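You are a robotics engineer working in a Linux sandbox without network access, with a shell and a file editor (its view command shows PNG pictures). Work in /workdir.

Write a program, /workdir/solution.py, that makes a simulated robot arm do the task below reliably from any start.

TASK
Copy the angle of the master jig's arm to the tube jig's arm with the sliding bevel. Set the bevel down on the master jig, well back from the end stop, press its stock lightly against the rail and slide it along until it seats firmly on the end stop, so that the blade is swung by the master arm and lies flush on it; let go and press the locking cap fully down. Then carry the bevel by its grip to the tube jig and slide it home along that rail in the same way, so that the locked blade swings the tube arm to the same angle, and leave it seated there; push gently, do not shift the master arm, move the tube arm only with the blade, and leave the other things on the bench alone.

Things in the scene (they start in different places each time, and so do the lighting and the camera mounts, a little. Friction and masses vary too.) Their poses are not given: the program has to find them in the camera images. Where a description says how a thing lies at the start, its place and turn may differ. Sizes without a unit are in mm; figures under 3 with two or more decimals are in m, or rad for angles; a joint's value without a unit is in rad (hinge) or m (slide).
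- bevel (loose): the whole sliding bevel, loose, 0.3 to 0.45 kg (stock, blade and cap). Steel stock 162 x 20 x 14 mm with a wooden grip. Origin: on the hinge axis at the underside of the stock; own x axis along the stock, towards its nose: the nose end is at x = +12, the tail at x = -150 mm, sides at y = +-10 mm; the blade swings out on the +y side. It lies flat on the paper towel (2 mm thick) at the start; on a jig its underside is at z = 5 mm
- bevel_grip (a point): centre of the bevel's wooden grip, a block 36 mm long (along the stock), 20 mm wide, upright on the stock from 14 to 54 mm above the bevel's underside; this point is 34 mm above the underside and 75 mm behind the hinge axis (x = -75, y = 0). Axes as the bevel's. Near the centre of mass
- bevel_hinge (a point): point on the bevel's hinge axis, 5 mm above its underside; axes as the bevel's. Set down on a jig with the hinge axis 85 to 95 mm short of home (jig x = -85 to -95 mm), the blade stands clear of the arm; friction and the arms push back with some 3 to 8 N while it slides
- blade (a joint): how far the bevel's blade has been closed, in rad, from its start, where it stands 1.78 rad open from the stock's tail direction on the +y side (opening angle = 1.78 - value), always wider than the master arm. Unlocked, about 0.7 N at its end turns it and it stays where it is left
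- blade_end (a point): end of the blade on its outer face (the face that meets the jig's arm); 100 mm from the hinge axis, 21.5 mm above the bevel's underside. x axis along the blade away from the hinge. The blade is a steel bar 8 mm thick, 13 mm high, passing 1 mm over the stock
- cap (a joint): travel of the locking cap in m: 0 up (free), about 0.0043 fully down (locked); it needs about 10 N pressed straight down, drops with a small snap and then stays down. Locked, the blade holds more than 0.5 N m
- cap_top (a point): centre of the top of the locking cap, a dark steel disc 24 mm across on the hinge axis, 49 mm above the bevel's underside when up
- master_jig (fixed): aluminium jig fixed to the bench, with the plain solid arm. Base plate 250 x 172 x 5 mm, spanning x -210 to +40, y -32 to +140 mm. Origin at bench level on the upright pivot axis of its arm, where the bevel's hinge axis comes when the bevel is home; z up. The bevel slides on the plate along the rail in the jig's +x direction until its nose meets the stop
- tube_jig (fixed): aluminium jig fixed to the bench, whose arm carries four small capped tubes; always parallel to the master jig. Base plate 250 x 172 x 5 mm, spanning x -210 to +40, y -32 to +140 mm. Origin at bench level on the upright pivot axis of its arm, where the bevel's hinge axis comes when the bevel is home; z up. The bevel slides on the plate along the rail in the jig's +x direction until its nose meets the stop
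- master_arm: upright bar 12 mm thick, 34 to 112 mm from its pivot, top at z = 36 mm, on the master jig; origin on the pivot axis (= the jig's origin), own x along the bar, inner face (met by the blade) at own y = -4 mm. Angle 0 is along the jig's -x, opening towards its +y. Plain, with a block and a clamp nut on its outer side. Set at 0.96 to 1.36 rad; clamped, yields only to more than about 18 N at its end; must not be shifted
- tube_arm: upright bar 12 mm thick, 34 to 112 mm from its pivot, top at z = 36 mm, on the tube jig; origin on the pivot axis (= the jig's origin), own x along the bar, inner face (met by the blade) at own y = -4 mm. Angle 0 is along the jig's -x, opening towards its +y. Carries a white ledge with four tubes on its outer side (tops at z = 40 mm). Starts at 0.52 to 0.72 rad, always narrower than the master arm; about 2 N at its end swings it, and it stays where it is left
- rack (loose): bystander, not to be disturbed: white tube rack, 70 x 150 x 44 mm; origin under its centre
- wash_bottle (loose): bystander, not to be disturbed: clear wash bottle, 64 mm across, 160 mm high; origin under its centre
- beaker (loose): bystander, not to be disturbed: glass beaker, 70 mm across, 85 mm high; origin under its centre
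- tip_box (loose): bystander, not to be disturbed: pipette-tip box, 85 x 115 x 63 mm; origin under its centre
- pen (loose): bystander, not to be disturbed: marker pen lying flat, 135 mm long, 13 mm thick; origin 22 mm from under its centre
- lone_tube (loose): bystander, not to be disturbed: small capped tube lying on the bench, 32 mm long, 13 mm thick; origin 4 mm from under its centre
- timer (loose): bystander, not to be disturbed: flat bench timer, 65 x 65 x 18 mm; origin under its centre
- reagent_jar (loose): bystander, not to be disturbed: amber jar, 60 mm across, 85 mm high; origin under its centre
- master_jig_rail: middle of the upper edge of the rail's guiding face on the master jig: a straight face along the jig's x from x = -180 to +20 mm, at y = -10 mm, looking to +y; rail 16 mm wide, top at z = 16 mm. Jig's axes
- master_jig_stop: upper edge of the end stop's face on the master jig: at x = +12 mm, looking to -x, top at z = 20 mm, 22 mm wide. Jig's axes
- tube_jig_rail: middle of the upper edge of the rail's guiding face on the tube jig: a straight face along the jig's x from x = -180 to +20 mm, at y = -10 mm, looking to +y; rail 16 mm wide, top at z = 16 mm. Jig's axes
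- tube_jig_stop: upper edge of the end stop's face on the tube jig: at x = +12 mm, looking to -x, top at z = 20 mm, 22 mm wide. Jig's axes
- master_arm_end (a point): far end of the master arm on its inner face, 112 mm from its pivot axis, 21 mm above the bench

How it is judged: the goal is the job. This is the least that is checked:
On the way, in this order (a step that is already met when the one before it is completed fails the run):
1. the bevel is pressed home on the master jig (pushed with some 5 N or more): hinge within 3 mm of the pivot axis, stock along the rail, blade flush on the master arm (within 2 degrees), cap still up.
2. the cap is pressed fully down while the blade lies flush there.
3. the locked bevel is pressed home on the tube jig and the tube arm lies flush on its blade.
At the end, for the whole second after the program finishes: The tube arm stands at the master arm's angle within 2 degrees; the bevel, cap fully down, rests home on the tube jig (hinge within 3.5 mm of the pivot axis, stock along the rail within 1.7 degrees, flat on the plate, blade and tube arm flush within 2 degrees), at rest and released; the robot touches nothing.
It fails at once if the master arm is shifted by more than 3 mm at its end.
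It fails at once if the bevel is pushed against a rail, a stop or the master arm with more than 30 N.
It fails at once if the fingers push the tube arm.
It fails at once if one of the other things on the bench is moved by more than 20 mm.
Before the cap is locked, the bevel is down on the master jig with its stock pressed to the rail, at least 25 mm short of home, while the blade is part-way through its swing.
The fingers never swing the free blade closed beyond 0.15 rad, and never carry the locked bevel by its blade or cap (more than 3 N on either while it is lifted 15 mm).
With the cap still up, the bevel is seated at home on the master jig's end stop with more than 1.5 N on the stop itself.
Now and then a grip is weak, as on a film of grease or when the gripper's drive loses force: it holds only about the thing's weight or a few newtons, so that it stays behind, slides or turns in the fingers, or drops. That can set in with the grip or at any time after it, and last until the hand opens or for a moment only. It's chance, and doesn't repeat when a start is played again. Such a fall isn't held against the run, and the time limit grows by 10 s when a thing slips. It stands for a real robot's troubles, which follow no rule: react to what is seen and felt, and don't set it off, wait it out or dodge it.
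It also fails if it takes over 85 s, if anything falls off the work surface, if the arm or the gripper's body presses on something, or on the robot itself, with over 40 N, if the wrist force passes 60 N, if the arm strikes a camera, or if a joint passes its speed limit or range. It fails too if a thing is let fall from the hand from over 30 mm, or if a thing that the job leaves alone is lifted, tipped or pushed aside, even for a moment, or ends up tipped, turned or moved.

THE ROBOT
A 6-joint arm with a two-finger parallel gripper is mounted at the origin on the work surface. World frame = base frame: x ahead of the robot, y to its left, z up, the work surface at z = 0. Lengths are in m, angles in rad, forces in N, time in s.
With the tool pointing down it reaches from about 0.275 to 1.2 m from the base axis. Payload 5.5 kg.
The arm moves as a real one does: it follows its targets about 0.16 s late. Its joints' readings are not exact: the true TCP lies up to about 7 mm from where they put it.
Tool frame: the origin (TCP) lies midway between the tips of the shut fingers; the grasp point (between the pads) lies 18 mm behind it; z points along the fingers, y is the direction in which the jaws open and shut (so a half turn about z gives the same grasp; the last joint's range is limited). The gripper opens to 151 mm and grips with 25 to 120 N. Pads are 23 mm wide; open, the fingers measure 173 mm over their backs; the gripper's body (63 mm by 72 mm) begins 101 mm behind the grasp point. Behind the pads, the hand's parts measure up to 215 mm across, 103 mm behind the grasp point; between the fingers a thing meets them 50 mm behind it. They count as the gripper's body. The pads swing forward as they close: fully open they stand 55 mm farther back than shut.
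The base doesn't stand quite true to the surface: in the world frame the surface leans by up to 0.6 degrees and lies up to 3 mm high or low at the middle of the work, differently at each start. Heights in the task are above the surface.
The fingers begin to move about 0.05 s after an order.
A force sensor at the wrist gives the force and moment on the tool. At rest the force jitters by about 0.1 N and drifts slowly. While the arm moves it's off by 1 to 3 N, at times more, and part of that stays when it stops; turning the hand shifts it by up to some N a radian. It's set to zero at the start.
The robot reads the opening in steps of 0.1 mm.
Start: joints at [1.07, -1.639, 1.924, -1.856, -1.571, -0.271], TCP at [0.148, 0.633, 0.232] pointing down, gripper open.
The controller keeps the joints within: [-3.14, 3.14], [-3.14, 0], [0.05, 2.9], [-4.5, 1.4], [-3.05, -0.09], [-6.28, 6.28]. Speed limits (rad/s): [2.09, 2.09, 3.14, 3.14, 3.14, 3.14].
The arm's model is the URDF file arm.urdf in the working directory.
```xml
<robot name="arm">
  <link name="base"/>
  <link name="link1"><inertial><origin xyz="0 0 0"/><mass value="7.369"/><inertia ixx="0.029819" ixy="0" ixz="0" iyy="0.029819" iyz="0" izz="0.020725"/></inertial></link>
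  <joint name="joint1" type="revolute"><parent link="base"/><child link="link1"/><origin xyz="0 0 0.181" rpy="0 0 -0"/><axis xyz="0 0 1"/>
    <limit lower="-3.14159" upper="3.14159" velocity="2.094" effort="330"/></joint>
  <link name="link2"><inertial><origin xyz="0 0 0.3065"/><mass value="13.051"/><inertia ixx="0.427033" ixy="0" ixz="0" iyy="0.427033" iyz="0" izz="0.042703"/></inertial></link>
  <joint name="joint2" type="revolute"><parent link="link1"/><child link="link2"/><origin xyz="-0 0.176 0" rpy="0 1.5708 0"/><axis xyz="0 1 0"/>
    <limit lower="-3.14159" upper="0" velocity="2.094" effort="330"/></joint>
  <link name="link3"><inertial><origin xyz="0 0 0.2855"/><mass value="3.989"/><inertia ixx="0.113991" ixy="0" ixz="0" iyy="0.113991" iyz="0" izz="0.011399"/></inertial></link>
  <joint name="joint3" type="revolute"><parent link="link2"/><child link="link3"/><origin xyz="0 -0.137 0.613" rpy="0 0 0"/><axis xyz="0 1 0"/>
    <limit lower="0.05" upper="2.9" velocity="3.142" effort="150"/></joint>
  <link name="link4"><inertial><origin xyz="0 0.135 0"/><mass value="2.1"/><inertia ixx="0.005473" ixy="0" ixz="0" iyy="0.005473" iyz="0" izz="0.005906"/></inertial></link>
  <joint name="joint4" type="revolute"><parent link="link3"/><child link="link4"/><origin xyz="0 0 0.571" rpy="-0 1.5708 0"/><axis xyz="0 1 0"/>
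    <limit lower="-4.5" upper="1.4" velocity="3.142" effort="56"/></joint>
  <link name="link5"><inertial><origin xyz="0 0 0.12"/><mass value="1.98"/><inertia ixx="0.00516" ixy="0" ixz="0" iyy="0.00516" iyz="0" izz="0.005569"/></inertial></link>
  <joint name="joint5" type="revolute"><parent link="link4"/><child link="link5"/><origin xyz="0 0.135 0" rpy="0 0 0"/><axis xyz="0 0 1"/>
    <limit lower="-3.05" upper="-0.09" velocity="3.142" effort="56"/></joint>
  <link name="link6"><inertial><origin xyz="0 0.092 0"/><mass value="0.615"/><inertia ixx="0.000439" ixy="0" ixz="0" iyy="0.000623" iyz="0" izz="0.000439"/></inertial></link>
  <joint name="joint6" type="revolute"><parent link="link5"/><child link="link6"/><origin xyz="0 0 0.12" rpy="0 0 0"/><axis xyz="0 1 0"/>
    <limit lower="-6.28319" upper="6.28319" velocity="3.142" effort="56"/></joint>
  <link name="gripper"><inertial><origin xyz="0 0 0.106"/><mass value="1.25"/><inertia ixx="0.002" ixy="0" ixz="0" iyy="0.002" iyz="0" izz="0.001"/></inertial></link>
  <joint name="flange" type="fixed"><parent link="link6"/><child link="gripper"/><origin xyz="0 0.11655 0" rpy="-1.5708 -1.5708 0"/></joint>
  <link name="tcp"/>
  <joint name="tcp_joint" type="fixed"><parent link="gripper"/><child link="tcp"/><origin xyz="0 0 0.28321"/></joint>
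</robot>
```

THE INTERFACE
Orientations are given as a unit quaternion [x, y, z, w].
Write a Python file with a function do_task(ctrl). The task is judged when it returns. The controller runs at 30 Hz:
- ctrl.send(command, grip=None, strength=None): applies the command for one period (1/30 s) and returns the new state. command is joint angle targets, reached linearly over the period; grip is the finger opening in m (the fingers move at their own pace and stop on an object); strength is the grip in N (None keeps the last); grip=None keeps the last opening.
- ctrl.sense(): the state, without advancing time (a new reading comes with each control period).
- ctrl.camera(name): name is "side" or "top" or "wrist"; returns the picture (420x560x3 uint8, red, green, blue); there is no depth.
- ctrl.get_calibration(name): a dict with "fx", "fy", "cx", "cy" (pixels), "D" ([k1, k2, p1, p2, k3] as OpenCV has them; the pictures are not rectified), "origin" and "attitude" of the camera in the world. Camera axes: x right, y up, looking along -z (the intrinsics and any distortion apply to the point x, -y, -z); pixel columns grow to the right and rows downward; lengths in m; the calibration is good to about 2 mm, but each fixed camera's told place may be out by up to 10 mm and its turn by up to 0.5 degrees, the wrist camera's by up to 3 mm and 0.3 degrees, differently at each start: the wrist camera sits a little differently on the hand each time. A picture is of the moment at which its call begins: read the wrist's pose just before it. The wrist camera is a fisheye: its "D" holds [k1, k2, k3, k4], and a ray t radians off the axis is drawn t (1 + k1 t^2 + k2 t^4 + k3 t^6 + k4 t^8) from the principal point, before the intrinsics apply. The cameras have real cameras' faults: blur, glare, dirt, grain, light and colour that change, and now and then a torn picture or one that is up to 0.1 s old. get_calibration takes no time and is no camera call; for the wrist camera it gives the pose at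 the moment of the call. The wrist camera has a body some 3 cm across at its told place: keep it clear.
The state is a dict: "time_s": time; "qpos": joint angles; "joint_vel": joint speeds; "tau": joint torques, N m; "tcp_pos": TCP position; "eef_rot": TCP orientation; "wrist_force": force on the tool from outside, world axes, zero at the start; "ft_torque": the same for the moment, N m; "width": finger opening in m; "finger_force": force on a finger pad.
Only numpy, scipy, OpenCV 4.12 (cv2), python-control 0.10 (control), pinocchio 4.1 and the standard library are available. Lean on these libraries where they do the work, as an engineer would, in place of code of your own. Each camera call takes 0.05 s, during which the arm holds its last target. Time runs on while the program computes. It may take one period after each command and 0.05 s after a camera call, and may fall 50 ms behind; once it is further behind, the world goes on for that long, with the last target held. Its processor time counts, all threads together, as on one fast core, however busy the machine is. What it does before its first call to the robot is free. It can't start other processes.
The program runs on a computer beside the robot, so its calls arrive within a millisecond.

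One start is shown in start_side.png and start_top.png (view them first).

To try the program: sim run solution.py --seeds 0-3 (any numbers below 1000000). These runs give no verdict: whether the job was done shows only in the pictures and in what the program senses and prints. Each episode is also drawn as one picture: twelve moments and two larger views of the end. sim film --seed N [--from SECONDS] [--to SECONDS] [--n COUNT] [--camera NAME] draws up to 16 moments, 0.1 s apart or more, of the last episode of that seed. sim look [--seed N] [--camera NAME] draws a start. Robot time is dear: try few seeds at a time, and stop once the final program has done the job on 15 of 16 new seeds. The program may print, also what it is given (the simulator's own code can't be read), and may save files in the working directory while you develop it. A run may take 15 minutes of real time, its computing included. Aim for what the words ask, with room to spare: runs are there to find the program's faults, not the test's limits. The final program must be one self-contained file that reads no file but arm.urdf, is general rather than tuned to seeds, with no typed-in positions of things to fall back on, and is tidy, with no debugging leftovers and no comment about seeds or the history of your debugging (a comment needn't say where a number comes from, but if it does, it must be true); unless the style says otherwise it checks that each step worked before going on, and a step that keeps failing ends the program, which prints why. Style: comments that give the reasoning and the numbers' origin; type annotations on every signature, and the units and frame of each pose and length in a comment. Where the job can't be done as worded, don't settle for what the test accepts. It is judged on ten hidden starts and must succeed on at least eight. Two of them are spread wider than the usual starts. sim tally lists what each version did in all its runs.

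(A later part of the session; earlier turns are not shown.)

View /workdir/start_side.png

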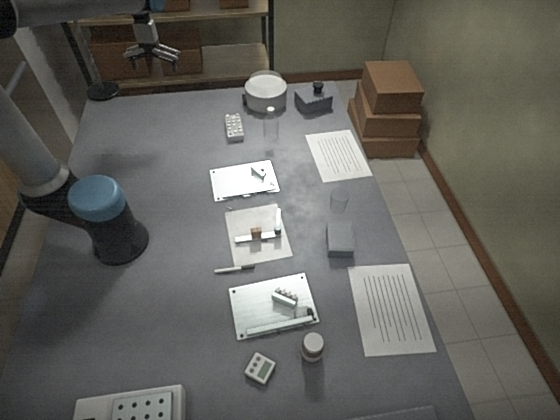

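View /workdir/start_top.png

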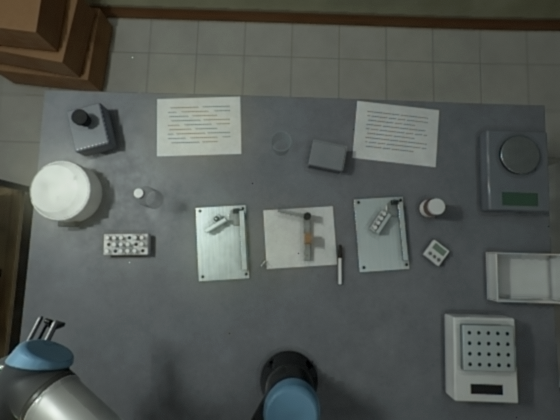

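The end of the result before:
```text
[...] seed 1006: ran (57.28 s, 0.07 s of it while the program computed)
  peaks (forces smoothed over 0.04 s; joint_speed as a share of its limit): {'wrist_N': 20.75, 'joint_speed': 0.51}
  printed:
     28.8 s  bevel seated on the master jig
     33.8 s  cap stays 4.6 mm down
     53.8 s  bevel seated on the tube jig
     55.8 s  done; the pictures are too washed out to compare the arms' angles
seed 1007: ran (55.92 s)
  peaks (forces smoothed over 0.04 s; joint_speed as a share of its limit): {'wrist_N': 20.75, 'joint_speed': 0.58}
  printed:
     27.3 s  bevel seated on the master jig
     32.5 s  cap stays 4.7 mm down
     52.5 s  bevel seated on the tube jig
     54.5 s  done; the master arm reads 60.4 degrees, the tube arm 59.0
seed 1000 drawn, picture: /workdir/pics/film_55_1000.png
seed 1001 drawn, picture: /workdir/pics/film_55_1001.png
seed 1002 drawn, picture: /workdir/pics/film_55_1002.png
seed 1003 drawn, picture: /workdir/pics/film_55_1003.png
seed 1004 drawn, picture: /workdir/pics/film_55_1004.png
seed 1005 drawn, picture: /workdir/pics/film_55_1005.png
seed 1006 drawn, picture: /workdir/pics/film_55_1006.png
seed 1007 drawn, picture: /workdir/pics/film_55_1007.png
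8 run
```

```bash
cd /workdir; sim film --seed 1004 --from 17 --to 35 --n 16 --camera wrist; python -c "
import cv2,numpy as np
o=[cv2.imread(f'pics/film_55_{s}.png')[675:,:600] for s in range(1000,1008)]
o=[cv2.resize(i[20:260,170:430],None,fx=1.8,fy=1.8,interpolation=cv2.INTER_CUBIC) for i in o]
cv2.imwrite('m.png',np.vstack([np.hstack(o[:4]),np.hstack(o[4:])]))"; cp $(ls -t pics/part_* | head -1) m1.png
```

View /workdir/m.png

View /workdir/m1.png

```text
picture: /workdir/pics/part_1_1004.png
```

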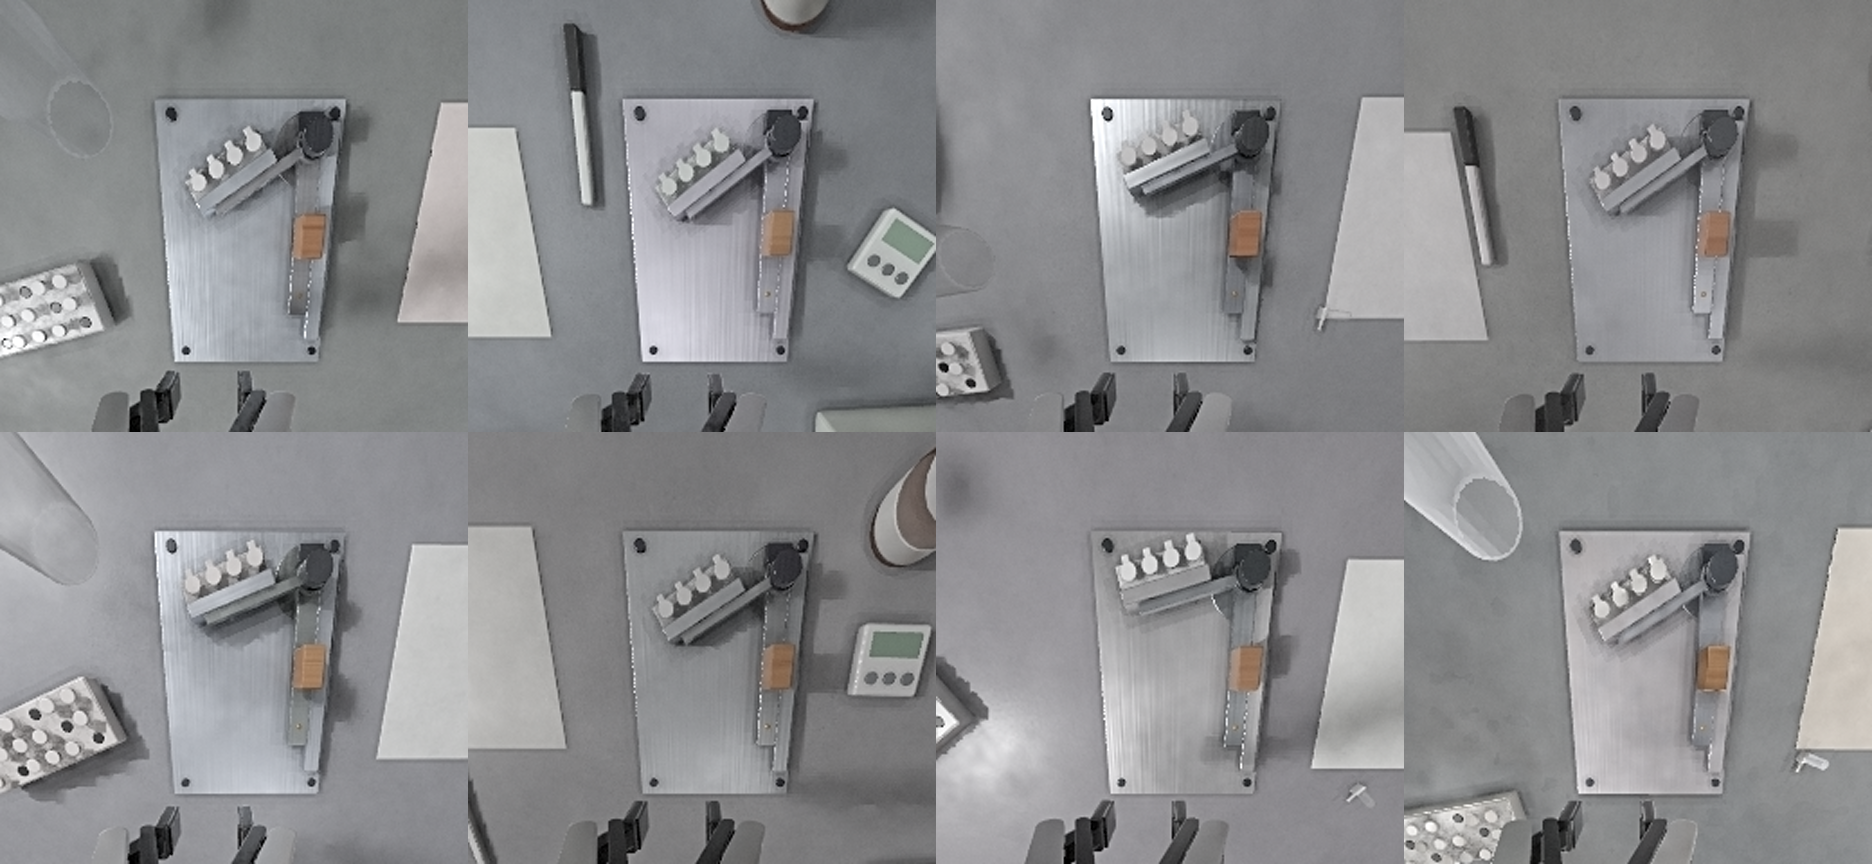

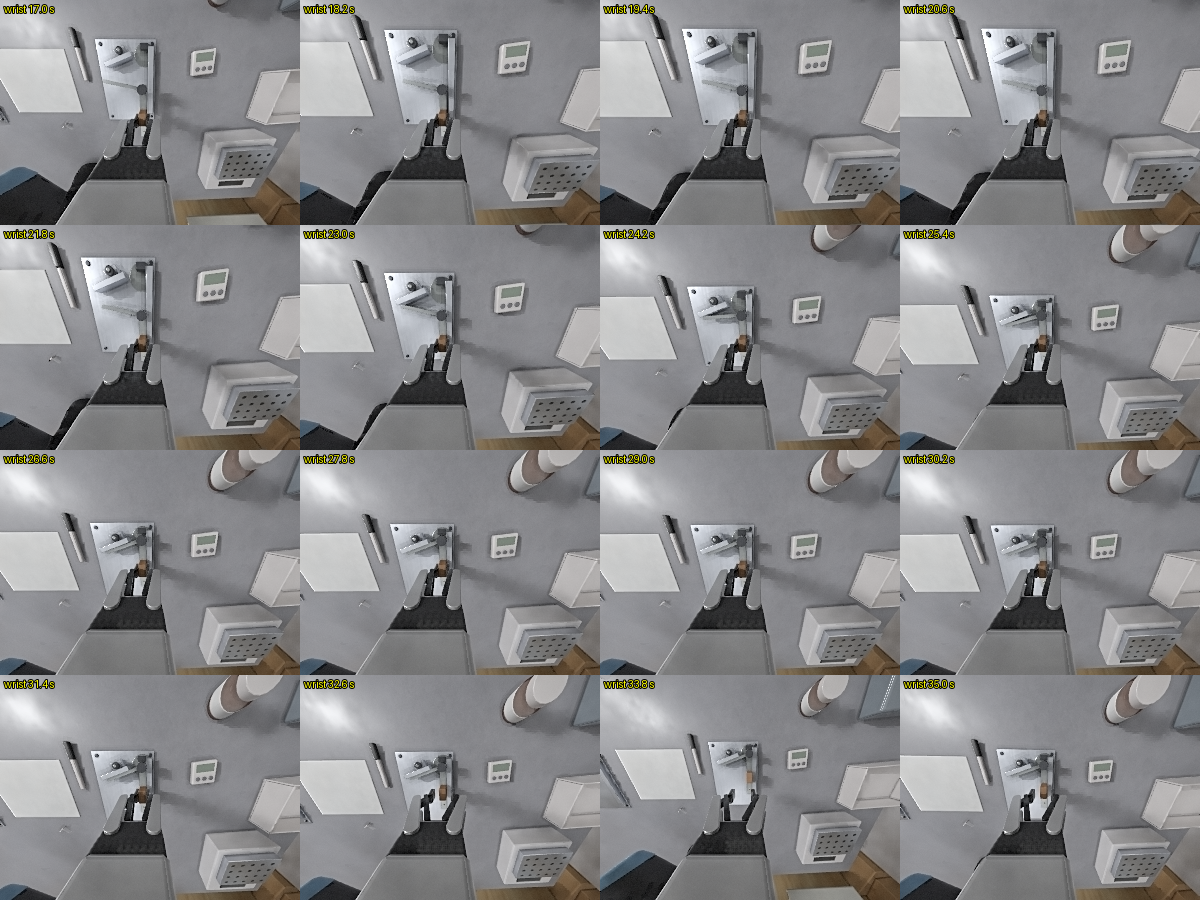

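```bash
cd /workdir; sim run solution.py --seeds 1008-1015 | grep -v -e drawn -e printed; python -c "
import cv2,numpy as np,glob
o=[cv2.imread(glob.glob(f'pics/film_*_{s}.png')[0])[675:,:600] for s in range(1008,1016)]
o=[cv2.resize(i[20:260,170:430],None,fx=1.8,fy=1.8,interpolation=cv2.INTER_CUBIC) for i in o]
cv2.imwrite('m.png',np.vstack([np.hstack(o[:4]),np.hstack(o[4:])]))"; sim tally solution.py
```

View /workdir/m.png

```text
seed 1008: ran (57.5 s, 0.08 s of it while the program computed)
  peaks (forces smoothed over 0.04 s; joint_speed as a share of its limit): {'wrist_N': 21.16, 'joint_speed': 0.57}
     28.0 s  bevel seated on the master jig
     33.7 s  cap stays 4.7 mm down
     54.0 s  bevel seated on the tube jig
     56.0 s  done; the master arm reads 59.0 degrees, the tube arm 58.7
seed 1009: ran (58.92 s)
  peaks (forces smoothed over 0.04 s; joint_speed as a share of its limit): {'wrist_N': 20.95, 'joint_speed': 0.59}
     28.0 s  bevel seated on the master jig
     33.2 s  cap stays 4.7 mm down
     43.9 s  the bevel landed off height: letting it lie flat and gripping it again
     55.4 s  bevel seated on the tube jig
     57.5 s  done; the master arm reads 71.9 degrees, the tube arm 71.0
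seed 1010: ran (55.95 s)
  peaks (forces smoothed over 0.04 s; joint_speed as a share of its limit): {'wrist_N': 19.69, 'joint_speed': 0.54}
     27.5 s  bevel seated on the master jig
     32.6 s  cap stays 4.7 mm down
     52.5 s  bevel seated on the tube jig
     54.5 s  done; the master arm reads 76.2 degrees, the tube arm 76.2
seed 1011: ran (55.55 s, 0.1 s of it while the program computed)
  peaks (forces smoothed over 0.04 s; joint_speed as a share of its limit): {'wrist_N': 21.27, 'joint_speed': 0.57}
     26.6 s  bevel seated on the master jig
     31.9 s  cap stays 4.6 mm down
     52.1 s  bevel seated on the tube jig
     54.1 s  done; the master arm reads 63.3 degrees, the tube arm 65.3
seed 1012: ran (56.35 s)
  peaks (forces smoothed over 0.04 s; joint_speed as a share of its limit): {'wrist_N': 20.32, 'joint_speed': 0.58}
     27.4 s  bevel seated on the master jig
     32.7 s  cap stays 4.6 mm down
     52.9 s  bevel seated on the tube jig
     54.9 s  done; the pictures are too washed out to compare the arms' angles
seed 1013: ran (57.43 s, 0.15 s of it while the program computed)
  peaks (forces smoothed over 0.04 s; joint_speed as a share of its limit): {'wrist_N': 21.15, 'joint_speed': 0.52}
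     27.6 s  bevel seated on the master jig
     33.2 s  cap stays 4.7 mm down
     54.0 s  bevel seated on the tube jig
     56.0 s  done; the master arm reads 75.3 degrees, the tube arm 75.1
seed 1014: ran (57.02 s)
  peaks (forces smoothed over 0.04 s; joint_speed as a share of its limit): {'wrist_N': 19.67, 'joint_speed': 0.57}
     27.7 s  bevel seated on the master jig
     33.1 s  cap stays 4.6 mm down
     53.5 s  bevel seated on the tube jig
     55.6 s  done; the master arm reads 69.0 degrees, the tube arm 68.8
seed 1015: ran (57.25 s)
  peaks (forces smoothed over 0.04 s; joint_speed as a share of its limit): {'wrist_N': 20.73, 'joint_speed': 0.58}
     28.5 s  bevel seated on the master jig
     33.8 s  cap stays 4.6 mm down
     53.8 s  bevel seated on the tube jig
     55.8 s  done; the master arm reads 59.3 degrees, the tube arm 57.0
8 run
versions 1-1: 8 runs
version 2, e1.py: 3 runs, on seeds 1-3; peak wrist force 2 N, highest fall 0 mm, largest shift of a thing to be left alone 0 mm
version 3, e2.py: 1 runs, on seeds 1; peak wrist force 26 N, highest fall 0 mm, largest shift of a thing to be left alone 0 mm
version 4, t.py: 3 runs, on seeds 0-2; peak wrist force 21 N, highest fall 0 mm, largest shift of a thing to be left alone 0 mm
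version 5, e3.py: 1 runs, on seeds 0; peak wrist force 2 N, highest fall 0 mm, largest shift of a thing to be left alone 0 mm
version 6, e4.py: 4 runs, on seeds 0,24,28-29; peak wrist force 14 N, highest fall 0 mm, largest shift of a thing to be left alone 0 mm
version 7, t.py: 4 runs, on seeds 2-5; peak wrist force 21 N, highest fall 0 mm, largest shift of a thing to be left alone 0 mm
version 8, t.py: 8 runs, on seeds 0,2,6-9,23,28; peak wrist force 28 N, highest fall 0 mm, largest shift of a thing to be left alone 0 mm
version 9, t.py: 4 runs, on seeds 10-13; peak wrist force 22 N, highest fall 33 mm, largest shift of a thing to be left alone 0 mm
version 10, t.py: 8 runs, on seeds 14-19,22,37; peak wrist force 26 N, highest fall 0 mm, largest shift of a thing to be left alone 0 mm
version 11, t.py: 2 runs, on seeds 20-21; peak wrist force 21 N, highest fall 0 mm, largest shift of a thing to be left alone 0 mm
version 12, t.py: 1 runs, on seeds 90; peak wrist force 21 N, highest fall 0 mm, largest shift of a thing to be left alone 0 mm
version 13, solution.py as it stands: 16 runs, on seeds 1000-1015; peak wrist force 22 N, highest fall 0 mm, largest shift of a thing to be left alone 0 mm
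```

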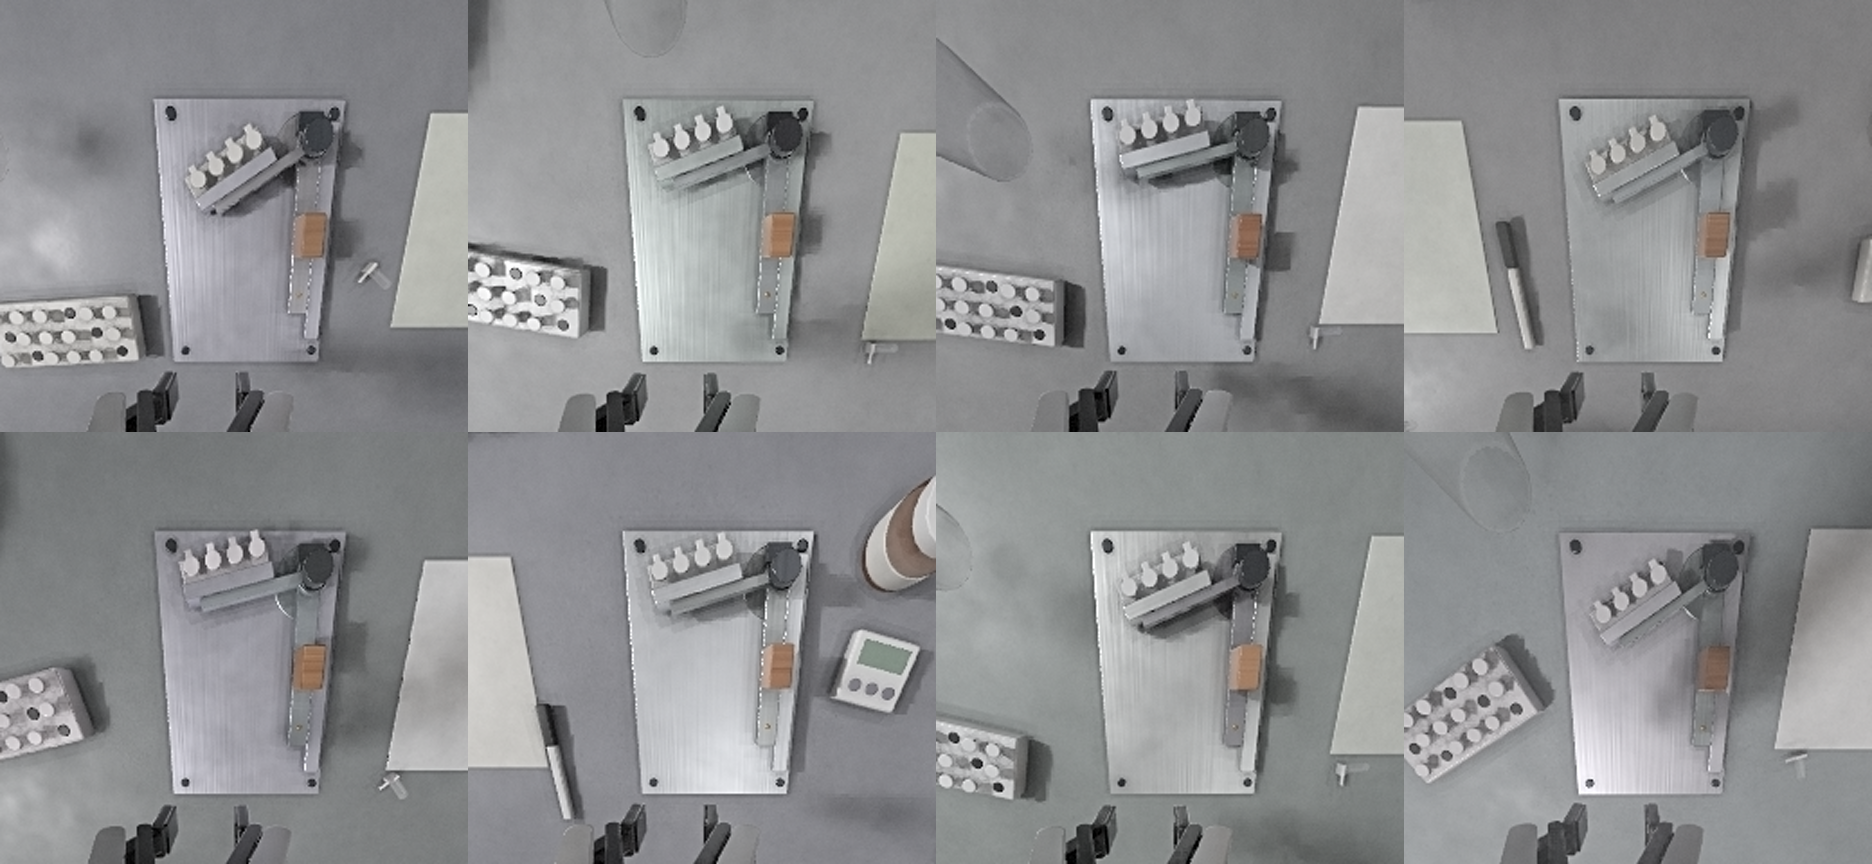

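```bash
cd /workdir; i=0; for a in "1011 26.6" "1011 52.1" "1015 28.5" "1015 53.8"; do set -- $a; f=$(sim film --seed $1 --from $2 --to $(python -c "print($2+0.05)") --n 1 --camera wrist | sed 's/picture: //'); cp $f f$i.png; i=$((i+1)); done; python -c "
import cv2,numpy as np
I=[cv2.imread(f'f{i}.png') for i in range(4)];print(I[0].shape)
h=I[0].shape[0];w=h*4//3
I=[cv2.resize(i[int(.22*h):int(.55*h),int(.22*w):int(.55*w)],(640,480),interpolation=cv2.INTER_CUBIC) for i in I]
cv2.imwrite('m.png',np.vstack([np.hstack([I[k],I[k+1],cv2.addWeighted(I[k],.5,I[k+1],.5,0)]) for k in (0,2)]))"
```

View /workdir/m.png

```text
(450, 1200, 3)
```

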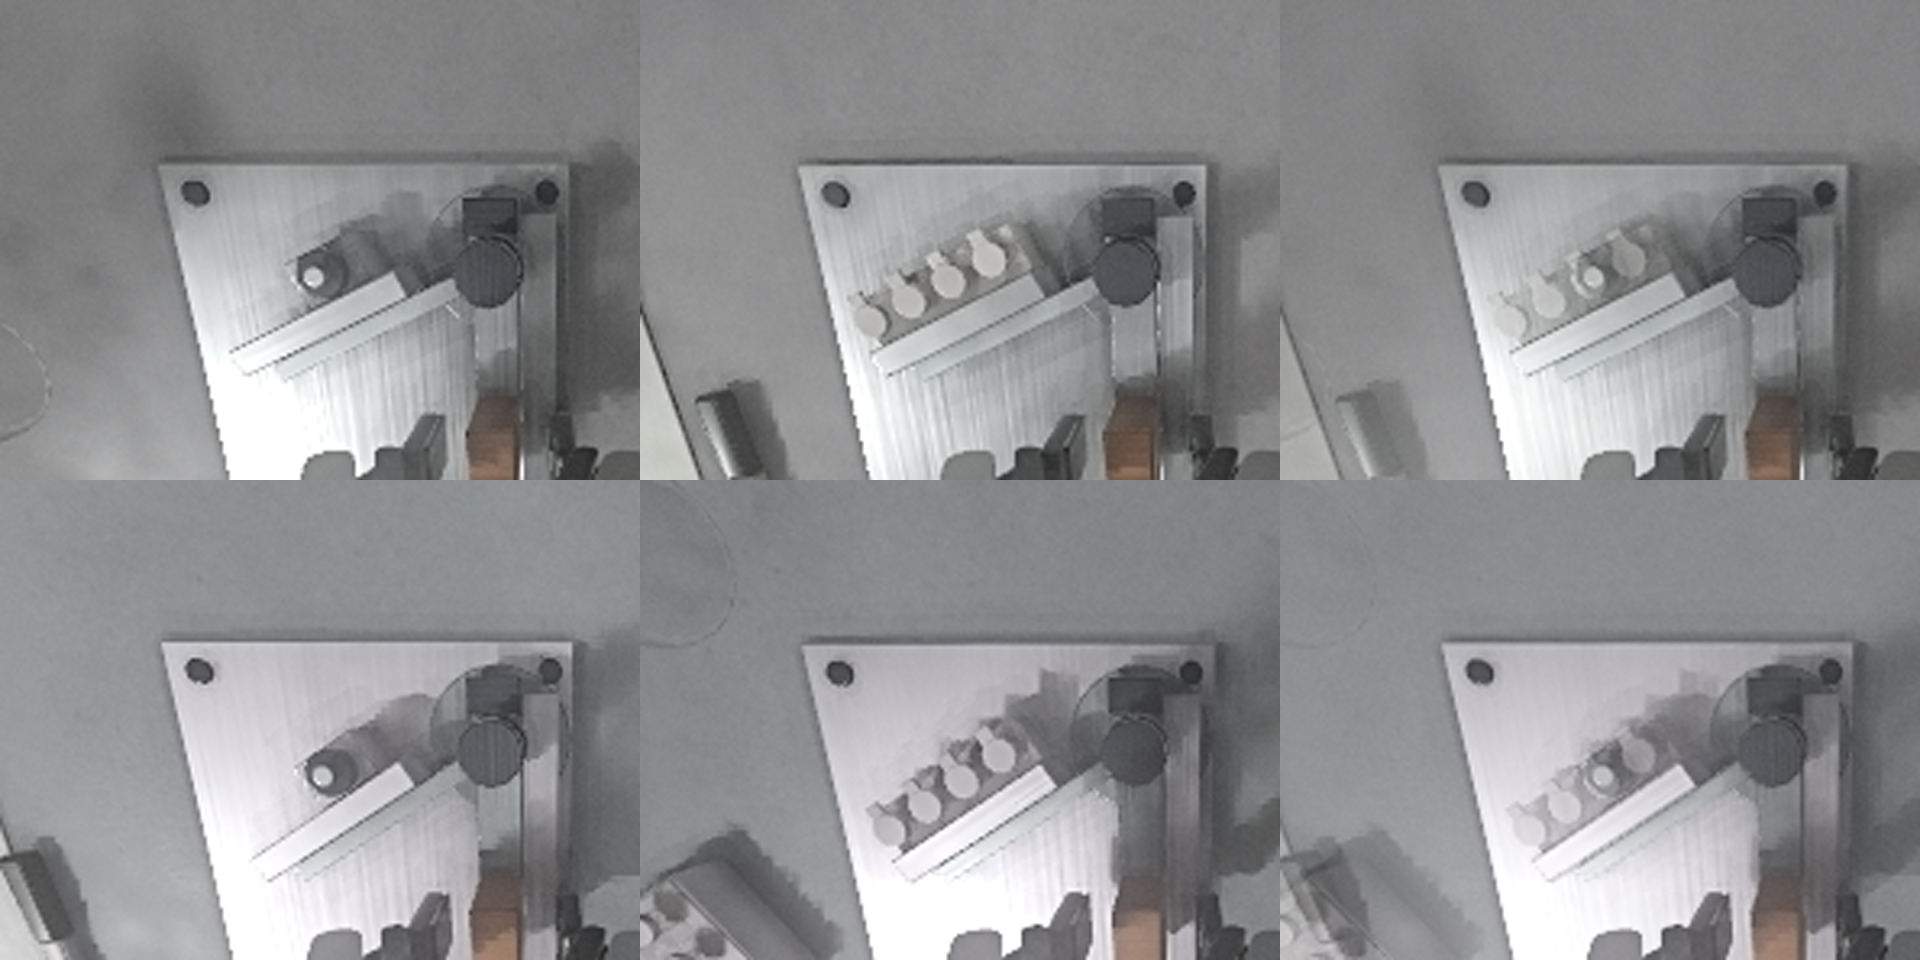

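```bash
cd /workdir; mkdir -p /tmp/scratch; for f in *; do case $f in solution.py|arm.urdf|start_*.png|pics) ;; *) mv "$f" /tmp/scratch/;; esac; done; ls; grep -n -i -e DBG -e seed -e 'global ' solution.py; sim tally solution.py | tail -1
```

```text
arm.urdf
pics
solution.py
start_side.png
start_top.png
version 13, solution.py as it stands: 16 runs, on seeds 1000-1015; peak wrist force 22 N, highest fall 0 mm, largest shift of a thing to be left alone 0 mm
```

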